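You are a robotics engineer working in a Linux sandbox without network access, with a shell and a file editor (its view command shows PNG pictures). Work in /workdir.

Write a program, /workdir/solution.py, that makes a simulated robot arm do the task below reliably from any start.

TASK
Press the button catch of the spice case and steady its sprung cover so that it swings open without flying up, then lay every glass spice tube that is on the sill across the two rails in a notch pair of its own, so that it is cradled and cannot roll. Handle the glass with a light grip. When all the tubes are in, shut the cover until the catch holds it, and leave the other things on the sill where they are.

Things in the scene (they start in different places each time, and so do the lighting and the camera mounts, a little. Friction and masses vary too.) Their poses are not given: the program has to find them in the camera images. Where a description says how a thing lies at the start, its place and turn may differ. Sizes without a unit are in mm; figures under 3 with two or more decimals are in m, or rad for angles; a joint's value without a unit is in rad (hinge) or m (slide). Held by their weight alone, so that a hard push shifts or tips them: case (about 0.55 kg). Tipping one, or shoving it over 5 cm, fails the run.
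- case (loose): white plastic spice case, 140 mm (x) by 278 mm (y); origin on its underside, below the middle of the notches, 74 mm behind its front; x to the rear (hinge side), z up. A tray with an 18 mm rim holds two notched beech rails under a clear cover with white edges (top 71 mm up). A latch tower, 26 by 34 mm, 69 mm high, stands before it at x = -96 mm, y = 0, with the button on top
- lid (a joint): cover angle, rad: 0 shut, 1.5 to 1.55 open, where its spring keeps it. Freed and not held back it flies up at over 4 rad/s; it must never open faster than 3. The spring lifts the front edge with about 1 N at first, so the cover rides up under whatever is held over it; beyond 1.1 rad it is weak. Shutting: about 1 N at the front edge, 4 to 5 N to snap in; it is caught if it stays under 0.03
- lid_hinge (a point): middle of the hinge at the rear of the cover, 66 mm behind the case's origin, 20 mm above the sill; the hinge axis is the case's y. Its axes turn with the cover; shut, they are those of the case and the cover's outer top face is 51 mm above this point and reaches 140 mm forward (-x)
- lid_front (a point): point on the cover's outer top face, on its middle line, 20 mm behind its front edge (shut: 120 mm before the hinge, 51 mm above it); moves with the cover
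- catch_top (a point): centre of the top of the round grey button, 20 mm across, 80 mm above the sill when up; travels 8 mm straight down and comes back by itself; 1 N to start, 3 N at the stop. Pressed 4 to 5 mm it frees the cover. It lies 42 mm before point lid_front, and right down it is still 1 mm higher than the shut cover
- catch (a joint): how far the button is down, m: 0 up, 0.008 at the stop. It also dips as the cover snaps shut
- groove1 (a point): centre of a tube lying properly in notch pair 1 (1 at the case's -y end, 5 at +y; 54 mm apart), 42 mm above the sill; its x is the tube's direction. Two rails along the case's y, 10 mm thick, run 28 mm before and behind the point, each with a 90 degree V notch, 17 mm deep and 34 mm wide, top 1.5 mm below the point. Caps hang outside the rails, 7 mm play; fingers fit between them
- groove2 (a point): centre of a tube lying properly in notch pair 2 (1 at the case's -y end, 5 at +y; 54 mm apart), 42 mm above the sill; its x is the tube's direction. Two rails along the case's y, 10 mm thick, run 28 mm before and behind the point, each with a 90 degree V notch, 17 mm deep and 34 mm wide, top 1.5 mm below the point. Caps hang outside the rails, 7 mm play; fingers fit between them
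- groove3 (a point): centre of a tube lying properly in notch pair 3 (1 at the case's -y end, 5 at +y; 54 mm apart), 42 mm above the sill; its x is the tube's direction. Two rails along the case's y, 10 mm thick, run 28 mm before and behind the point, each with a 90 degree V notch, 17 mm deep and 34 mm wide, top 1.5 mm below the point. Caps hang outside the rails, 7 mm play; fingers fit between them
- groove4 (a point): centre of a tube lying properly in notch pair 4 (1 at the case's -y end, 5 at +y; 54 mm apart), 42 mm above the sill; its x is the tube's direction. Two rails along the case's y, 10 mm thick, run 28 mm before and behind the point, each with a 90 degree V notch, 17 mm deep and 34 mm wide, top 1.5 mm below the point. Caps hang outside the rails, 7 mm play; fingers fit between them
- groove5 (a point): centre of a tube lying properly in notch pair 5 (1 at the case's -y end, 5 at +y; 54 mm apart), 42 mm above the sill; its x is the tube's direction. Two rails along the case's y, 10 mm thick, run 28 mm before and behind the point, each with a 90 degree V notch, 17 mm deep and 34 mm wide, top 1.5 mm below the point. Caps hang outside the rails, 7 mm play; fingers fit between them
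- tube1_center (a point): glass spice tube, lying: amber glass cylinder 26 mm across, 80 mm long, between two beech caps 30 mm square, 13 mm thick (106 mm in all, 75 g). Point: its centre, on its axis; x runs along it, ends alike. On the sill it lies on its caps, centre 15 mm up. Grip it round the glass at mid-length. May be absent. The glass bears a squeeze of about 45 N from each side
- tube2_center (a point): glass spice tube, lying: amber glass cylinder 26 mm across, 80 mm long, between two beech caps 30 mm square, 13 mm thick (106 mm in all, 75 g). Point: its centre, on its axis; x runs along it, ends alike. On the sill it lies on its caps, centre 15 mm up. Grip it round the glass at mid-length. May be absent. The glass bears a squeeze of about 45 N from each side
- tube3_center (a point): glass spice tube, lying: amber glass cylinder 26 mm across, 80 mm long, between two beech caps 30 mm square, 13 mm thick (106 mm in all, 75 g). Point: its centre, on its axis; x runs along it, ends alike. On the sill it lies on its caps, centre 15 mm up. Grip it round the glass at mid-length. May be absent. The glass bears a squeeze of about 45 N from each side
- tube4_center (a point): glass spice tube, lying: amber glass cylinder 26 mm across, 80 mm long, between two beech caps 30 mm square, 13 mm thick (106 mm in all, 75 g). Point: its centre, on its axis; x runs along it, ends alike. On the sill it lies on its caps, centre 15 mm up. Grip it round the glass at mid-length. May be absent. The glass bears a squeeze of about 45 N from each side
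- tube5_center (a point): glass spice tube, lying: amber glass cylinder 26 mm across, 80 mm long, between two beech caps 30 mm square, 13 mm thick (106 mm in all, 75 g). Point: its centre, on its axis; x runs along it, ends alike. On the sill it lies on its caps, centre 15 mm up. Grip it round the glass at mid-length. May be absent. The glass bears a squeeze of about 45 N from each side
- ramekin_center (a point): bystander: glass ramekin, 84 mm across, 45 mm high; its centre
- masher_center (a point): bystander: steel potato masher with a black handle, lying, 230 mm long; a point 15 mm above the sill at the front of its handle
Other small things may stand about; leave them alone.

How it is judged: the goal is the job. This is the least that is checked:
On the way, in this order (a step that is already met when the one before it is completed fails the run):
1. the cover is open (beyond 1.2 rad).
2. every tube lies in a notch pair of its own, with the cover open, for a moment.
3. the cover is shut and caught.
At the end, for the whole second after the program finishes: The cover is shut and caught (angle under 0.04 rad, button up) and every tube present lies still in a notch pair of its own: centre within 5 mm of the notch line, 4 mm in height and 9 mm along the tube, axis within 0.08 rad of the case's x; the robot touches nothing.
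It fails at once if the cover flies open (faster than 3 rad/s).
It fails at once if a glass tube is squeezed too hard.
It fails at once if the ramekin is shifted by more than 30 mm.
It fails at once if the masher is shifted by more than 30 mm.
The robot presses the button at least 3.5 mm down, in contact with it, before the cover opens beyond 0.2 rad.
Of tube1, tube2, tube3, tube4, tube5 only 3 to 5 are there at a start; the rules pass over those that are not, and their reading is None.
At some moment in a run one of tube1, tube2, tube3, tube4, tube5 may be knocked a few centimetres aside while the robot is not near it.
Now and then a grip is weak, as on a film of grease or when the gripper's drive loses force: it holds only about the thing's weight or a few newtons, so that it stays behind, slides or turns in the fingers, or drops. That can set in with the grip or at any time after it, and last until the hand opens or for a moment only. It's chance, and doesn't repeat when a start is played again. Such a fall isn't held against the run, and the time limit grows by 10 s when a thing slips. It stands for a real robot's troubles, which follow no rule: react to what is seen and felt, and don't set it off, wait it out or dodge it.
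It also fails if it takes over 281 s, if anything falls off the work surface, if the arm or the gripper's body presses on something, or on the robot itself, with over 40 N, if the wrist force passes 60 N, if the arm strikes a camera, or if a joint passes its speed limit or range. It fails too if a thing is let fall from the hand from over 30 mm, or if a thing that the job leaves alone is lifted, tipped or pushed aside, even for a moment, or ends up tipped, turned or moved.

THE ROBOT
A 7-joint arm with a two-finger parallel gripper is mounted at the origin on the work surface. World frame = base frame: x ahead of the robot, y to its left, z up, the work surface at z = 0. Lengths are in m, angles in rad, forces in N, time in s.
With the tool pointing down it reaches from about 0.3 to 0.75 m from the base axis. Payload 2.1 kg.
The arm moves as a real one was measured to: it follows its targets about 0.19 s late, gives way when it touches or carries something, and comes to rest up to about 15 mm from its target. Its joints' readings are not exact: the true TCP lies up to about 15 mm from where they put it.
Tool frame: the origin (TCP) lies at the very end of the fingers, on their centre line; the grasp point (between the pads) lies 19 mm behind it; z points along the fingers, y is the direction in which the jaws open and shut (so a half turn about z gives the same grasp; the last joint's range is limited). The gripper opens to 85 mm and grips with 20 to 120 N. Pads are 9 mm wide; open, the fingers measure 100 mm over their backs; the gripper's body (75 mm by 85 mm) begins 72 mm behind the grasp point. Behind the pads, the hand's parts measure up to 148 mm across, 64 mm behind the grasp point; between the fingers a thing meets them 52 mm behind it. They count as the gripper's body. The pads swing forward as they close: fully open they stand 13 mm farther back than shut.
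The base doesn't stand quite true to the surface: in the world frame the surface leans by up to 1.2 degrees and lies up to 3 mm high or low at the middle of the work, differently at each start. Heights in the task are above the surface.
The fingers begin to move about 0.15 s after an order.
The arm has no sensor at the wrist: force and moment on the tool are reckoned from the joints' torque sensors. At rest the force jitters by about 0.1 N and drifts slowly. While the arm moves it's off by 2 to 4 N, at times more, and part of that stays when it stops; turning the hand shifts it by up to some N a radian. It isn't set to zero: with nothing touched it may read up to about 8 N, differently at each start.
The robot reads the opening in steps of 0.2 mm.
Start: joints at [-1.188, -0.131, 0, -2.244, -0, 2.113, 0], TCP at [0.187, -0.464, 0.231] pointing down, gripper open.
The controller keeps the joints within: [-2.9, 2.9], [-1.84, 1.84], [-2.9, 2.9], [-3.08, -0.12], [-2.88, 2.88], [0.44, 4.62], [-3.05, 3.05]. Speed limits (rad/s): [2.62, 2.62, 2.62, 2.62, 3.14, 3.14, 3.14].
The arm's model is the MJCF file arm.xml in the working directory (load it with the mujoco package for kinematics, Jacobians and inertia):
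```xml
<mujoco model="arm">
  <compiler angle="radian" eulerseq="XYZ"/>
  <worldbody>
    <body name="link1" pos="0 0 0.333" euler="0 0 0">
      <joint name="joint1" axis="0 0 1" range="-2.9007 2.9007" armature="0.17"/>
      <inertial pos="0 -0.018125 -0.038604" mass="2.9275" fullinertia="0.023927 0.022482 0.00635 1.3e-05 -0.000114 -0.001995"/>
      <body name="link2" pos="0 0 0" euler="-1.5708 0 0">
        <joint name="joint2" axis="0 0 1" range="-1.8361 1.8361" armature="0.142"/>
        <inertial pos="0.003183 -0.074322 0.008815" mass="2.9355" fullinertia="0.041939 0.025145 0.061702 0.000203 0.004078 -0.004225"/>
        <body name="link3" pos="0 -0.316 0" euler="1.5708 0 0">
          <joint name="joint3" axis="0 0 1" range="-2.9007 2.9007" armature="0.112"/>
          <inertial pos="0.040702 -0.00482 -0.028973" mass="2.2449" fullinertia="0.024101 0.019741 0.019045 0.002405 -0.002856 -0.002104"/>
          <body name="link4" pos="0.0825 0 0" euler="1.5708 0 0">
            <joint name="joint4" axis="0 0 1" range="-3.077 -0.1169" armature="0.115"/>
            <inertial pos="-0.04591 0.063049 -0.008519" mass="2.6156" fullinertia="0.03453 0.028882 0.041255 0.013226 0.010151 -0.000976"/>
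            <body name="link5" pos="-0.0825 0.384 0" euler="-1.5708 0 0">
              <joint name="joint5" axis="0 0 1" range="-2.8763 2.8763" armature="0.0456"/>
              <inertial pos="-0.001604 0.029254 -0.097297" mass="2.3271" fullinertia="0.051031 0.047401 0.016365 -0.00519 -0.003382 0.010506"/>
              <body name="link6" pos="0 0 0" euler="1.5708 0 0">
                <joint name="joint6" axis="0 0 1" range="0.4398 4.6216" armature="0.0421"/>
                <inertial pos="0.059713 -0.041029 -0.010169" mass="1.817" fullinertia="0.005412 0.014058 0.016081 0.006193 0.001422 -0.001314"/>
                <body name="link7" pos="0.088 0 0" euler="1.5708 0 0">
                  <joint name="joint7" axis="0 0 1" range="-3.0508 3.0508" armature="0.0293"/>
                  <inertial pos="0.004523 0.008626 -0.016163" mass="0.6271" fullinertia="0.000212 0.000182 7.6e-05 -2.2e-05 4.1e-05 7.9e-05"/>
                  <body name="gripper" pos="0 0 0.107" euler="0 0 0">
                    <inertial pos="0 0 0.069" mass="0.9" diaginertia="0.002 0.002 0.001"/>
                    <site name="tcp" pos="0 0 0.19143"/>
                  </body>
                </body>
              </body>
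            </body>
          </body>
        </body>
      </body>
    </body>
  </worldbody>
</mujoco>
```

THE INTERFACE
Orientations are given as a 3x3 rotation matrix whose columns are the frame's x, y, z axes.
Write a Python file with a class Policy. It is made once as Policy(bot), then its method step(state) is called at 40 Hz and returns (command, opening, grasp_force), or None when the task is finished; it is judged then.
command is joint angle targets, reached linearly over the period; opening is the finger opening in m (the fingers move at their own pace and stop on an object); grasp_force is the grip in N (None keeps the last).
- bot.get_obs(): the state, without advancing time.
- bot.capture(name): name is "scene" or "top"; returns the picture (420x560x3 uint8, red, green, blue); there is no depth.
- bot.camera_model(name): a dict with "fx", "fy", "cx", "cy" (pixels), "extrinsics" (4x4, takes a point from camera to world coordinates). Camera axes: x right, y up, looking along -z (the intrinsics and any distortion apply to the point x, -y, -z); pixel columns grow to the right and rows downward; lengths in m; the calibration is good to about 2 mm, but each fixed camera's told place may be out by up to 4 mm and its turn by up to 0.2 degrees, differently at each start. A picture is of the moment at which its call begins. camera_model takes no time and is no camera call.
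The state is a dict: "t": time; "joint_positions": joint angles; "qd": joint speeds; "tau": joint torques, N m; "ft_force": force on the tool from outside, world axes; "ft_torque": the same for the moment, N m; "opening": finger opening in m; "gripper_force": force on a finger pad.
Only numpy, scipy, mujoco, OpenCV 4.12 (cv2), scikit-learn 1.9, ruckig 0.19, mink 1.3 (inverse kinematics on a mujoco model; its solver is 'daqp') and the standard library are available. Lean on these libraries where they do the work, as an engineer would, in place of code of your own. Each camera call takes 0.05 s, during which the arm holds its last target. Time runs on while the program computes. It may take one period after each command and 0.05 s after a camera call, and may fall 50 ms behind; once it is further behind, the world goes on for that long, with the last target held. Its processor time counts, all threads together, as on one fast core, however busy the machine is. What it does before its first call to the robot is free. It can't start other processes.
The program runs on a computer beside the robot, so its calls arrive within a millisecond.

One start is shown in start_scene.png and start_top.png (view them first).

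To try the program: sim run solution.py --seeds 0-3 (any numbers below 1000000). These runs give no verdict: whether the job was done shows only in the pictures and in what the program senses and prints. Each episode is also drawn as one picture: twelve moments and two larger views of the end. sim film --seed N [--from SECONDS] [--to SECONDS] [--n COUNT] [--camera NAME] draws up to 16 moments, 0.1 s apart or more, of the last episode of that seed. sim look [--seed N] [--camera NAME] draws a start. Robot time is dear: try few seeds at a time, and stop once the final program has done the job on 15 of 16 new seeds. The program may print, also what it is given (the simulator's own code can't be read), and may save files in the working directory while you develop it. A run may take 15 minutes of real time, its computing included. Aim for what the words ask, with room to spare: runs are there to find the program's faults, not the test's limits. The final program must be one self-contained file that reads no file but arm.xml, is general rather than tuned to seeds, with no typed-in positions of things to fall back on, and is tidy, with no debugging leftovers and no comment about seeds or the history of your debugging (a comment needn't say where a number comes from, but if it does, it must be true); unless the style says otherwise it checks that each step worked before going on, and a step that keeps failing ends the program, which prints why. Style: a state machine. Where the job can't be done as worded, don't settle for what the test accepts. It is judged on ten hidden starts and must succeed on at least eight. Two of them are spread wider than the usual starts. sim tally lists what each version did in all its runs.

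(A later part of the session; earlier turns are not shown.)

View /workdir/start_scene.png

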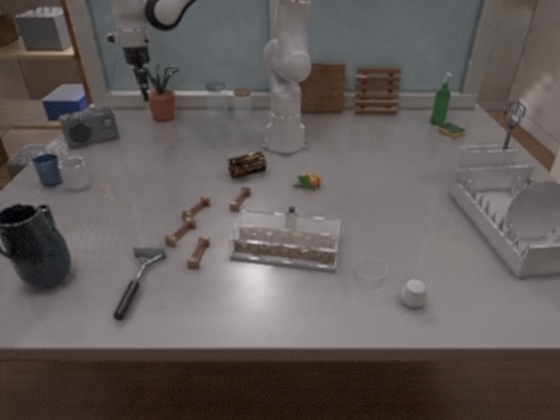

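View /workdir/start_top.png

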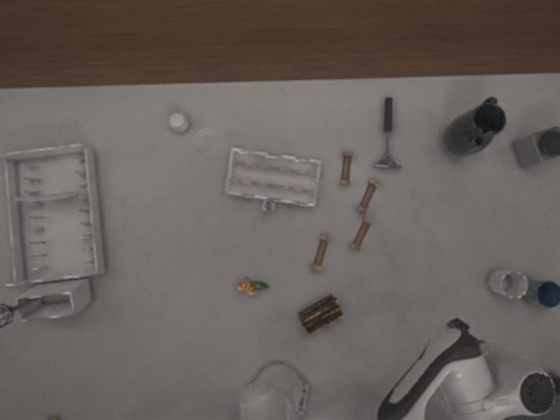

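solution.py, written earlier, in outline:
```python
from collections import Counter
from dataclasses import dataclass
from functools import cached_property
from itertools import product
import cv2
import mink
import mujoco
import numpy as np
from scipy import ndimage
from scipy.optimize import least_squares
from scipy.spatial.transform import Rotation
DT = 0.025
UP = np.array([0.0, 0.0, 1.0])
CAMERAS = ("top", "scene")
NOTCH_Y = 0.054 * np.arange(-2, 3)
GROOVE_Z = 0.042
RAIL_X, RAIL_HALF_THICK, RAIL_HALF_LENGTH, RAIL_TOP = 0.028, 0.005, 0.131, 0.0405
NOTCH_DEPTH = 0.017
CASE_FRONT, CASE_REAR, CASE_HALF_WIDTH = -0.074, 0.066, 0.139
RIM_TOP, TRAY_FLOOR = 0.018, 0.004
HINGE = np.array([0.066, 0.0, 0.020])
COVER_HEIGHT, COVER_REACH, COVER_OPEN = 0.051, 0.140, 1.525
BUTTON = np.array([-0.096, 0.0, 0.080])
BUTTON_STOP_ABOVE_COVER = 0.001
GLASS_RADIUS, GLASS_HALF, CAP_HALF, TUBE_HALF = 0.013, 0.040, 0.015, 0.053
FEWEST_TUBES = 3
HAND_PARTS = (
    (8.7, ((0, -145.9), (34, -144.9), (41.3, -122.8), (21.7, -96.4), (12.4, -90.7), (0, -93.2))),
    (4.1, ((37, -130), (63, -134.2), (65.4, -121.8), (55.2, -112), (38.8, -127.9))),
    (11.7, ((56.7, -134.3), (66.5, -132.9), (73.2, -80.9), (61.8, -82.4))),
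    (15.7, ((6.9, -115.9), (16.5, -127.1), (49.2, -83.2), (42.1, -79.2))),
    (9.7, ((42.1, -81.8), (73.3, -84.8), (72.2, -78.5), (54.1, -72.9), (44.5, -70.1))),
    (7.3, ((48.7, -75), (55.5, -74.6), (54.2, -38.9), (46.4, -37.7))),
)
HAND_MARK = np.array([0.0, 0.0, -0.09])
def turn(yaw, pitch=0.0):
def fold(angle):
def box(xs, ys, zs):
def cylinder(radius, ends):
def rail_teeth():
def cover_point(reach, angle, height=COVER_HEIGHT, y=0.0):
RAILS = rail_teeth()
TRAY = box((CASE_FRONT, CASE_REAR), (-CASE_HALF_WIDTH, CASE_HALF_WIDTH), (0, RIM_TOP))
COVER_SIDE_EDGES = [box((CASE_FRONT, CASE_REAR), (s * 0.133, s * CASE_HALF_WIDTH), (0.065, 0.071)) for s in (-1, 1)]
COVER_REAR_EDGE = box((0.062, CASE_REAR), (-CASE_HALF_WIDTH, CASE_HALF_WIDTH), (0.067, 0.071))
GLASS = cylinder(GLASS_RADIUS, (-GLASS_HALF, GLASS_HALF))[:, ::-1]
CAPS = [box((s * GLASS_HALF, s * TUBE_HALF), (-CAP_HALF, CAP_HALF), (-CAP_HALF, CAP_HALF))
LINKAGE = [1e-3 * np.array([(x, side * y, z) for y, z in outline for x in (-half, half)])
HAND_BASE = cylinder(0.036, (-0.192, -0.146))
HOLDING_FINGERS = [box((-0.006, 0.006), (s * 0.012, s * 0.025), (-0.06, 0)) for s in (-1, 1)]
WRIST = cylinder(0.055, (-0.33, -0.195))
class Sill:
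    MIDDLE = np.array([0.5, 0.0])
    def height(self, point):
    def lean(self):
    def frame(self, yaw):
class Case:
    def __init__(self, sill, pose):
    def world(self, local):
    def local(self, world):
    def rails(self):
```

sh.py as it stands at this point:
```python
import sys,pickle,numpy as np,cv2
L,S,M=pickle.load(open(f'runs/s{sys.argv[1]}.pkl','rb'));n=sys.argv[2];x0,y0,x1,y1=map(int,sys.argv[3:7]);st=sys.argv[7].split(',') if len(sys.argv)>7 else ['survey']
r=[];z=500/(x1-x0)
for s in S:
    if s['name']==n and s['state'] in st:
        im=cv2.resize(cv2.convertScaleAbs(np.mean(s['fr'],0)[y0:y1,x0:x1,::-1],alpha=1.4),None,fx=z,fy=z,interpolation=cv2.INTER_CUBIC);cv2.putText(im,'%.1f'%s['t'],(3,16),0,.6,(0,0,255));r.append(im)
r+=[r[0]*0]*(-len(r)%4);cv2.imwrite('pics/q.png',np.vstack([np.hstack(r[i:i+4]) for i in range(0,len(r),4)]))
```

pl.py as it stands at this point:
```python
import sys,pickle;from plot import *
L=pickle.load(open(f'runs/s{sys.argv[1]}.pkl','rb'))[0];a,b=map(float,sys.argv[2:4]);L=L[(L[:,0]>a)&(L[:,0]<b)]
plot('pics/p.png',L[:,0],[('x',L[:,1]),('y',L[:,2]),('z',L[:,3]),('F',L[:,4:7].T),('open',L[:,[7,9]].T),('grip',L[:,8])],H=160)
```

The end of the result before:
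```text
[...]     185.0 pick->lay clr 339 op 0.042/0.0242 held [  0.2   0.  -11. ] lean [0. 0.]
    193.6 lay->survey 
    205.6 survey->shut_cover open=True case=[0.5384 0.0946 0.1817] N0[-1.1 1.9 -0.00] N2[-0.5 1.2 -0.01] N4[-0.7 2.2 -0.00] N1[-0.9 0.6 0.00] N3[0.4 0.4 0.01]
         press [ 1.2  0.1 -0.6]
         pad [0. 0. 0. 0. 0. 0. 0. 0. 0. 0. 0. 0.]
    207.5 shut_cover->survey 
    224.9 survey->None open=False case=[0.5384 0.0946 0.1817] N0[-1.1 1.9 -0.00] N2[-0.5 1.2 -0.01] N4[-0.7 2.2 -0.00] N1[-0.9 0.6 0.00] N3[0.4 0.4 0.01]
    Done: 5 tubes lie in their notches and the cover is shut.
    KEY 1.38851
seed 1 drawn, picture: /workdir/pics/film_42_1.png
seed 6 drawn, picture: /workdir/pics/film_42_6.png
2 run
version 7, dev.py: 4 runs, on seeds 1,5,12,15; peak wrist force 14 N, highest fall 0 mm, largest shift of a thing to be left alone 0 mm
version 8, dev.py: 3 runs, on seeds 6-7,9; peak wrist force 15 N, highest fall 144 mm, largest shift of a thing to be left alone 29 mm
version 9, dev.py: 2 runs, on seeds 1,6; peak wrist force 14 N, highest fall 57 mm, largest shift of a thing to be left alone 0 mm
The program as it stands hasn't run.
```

```bash
cd /workdir; python - <<'E'
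import pickle,numpy as np,cv2
r=[]
for s in(7,9):
    S=[x for x in pickle.load(open(f'runs/s{s}.pkl','rb'))[1] if x['name']=='top' and x['state']=='survey']
    r.append(np.hstack([cv2.putText(cv2.resize(cv2.convertScaleAbs(x['fr'][0][80:350,130:450,::-1],alpha=1.4),None,fx=1.2,fy=1.2),'%d: %.0f'%(s,x['t']),(3,16),0,.6,(0,0,255)) for x in S[:5]]))
cv2.imwrite('pics/q.png',np.vstack(r))
E
cat solution.py > fly.py; cat >> fly.py <<'E'
import pickle
_P=Policy
class Policy(_P):
    def open_cover(s):
        s.arm.opening=0.001
        p=s.over_case(BUTTON+(0,0,.002),0.)
        yield from s.travel(raised(p,.03)); yield from s.move([p],.03); yield from s.arm.settle()
        yield from s.move([raised(p,-.004)],.01,blend=.3); yield from s.arm.hold(.3)
        q=s.arm.solve([raised(p,-.016)]*5)[-1]; d=q-s.arm.reference
        c=s.arm.command(s.arm.reference,s.arm.reference,np.zeros(7),np.zeros(7))
        yield c+d
        F=[(s.bot.get_obs()['t'],s.bot.capture('scene')) for _ in range(24)]
        pickle.dump((F,s.cameras['scene'].position,s.cameras['scene'].axes,s.models['scene'],s.sill.plane,s.case.pose),open('data/fly.pkl','wb'))
        return None
E
sim run fly.py --seeds 6; cat > t6.py <<'E'
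import pickle;from solution import *
F,pos,ax,m,pl,po=pickle.load(open('data/fly.pkl','rb'));cam=Camera(m);cam.position,cam.axes=pos,ax;case=Case(Sill(pl),po)
A=np.arange(-.15,1.7,.01);ys=np.r_[np.linspace(-.125,-.05,25),np.linspace(.05,.125,25)];out=[]
for reach in(.138,.002):
    P=np.array([[case.world(cover_point(reach,a,.049,y)) for y in ys] for a in A])
    G=np.array([cam.sample(im.astype(np.float32).mean(2),P).mean(1) for t,im in F]);out.append(cv2.resize(np.clip(128+(G-np.median(G,0))*6,0,255).astype(np.uint8),None,fx=4,fy=16,interpolation=cv2.INTER_NEAREST))
im=np.hstack(out)
for o in(0,740):
    for a in np.arange(0,1.6,.1): x=o+int((a+.155)*400);im[::4,x]=255;cv2.putText(im,'%.1f'%a,(x-10,12),0,.35,0)
u=cam.project(case.world([0,0,.08])).astype(int)
T=np.vstack([np.hstack([cv2.resize(f[1][u[1]-45:u[1]+45,u[0]-74:u[0]+74].mean(2).astype(np.uint8),(185,112)) for f in F[i:i+8]]) for i in(0,8,16)])
cv2.imwrite('pics/p.png',np.vstack([im[:,:1480],T]));print([round(f[0],3) for f in F])
E
python t6.py
```

View /workdir/pics/q.png

View /workdir/pics/p.png

View /workdir/pics/film_40_6.png

```text
seed 6: ran (25.42 s, 1.52 s of it while the program computed)
  peaks (forces smoothed over 0.04 s; joint_speed as a share of its limit): {'wrist_N': 3.67, 'joint_speed': 0.6}
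  printed:
    Done: 3 tubes lie in their notches and the cover is shut.
seed 6 drawn, picture: /workdir/pics/film_43_6.png
1 run
[22.925, 22.975, 23.025, 23.075, 23.125, 23.175, 23.225, 23.275, 23.325, 23.375, 23.425, 23.475, 23.525, 23.575, 23.625, 23.675, 23.725, 23.775, 23.825, 23.875, 23.925, 23.975, 24.025, 24.075]
```

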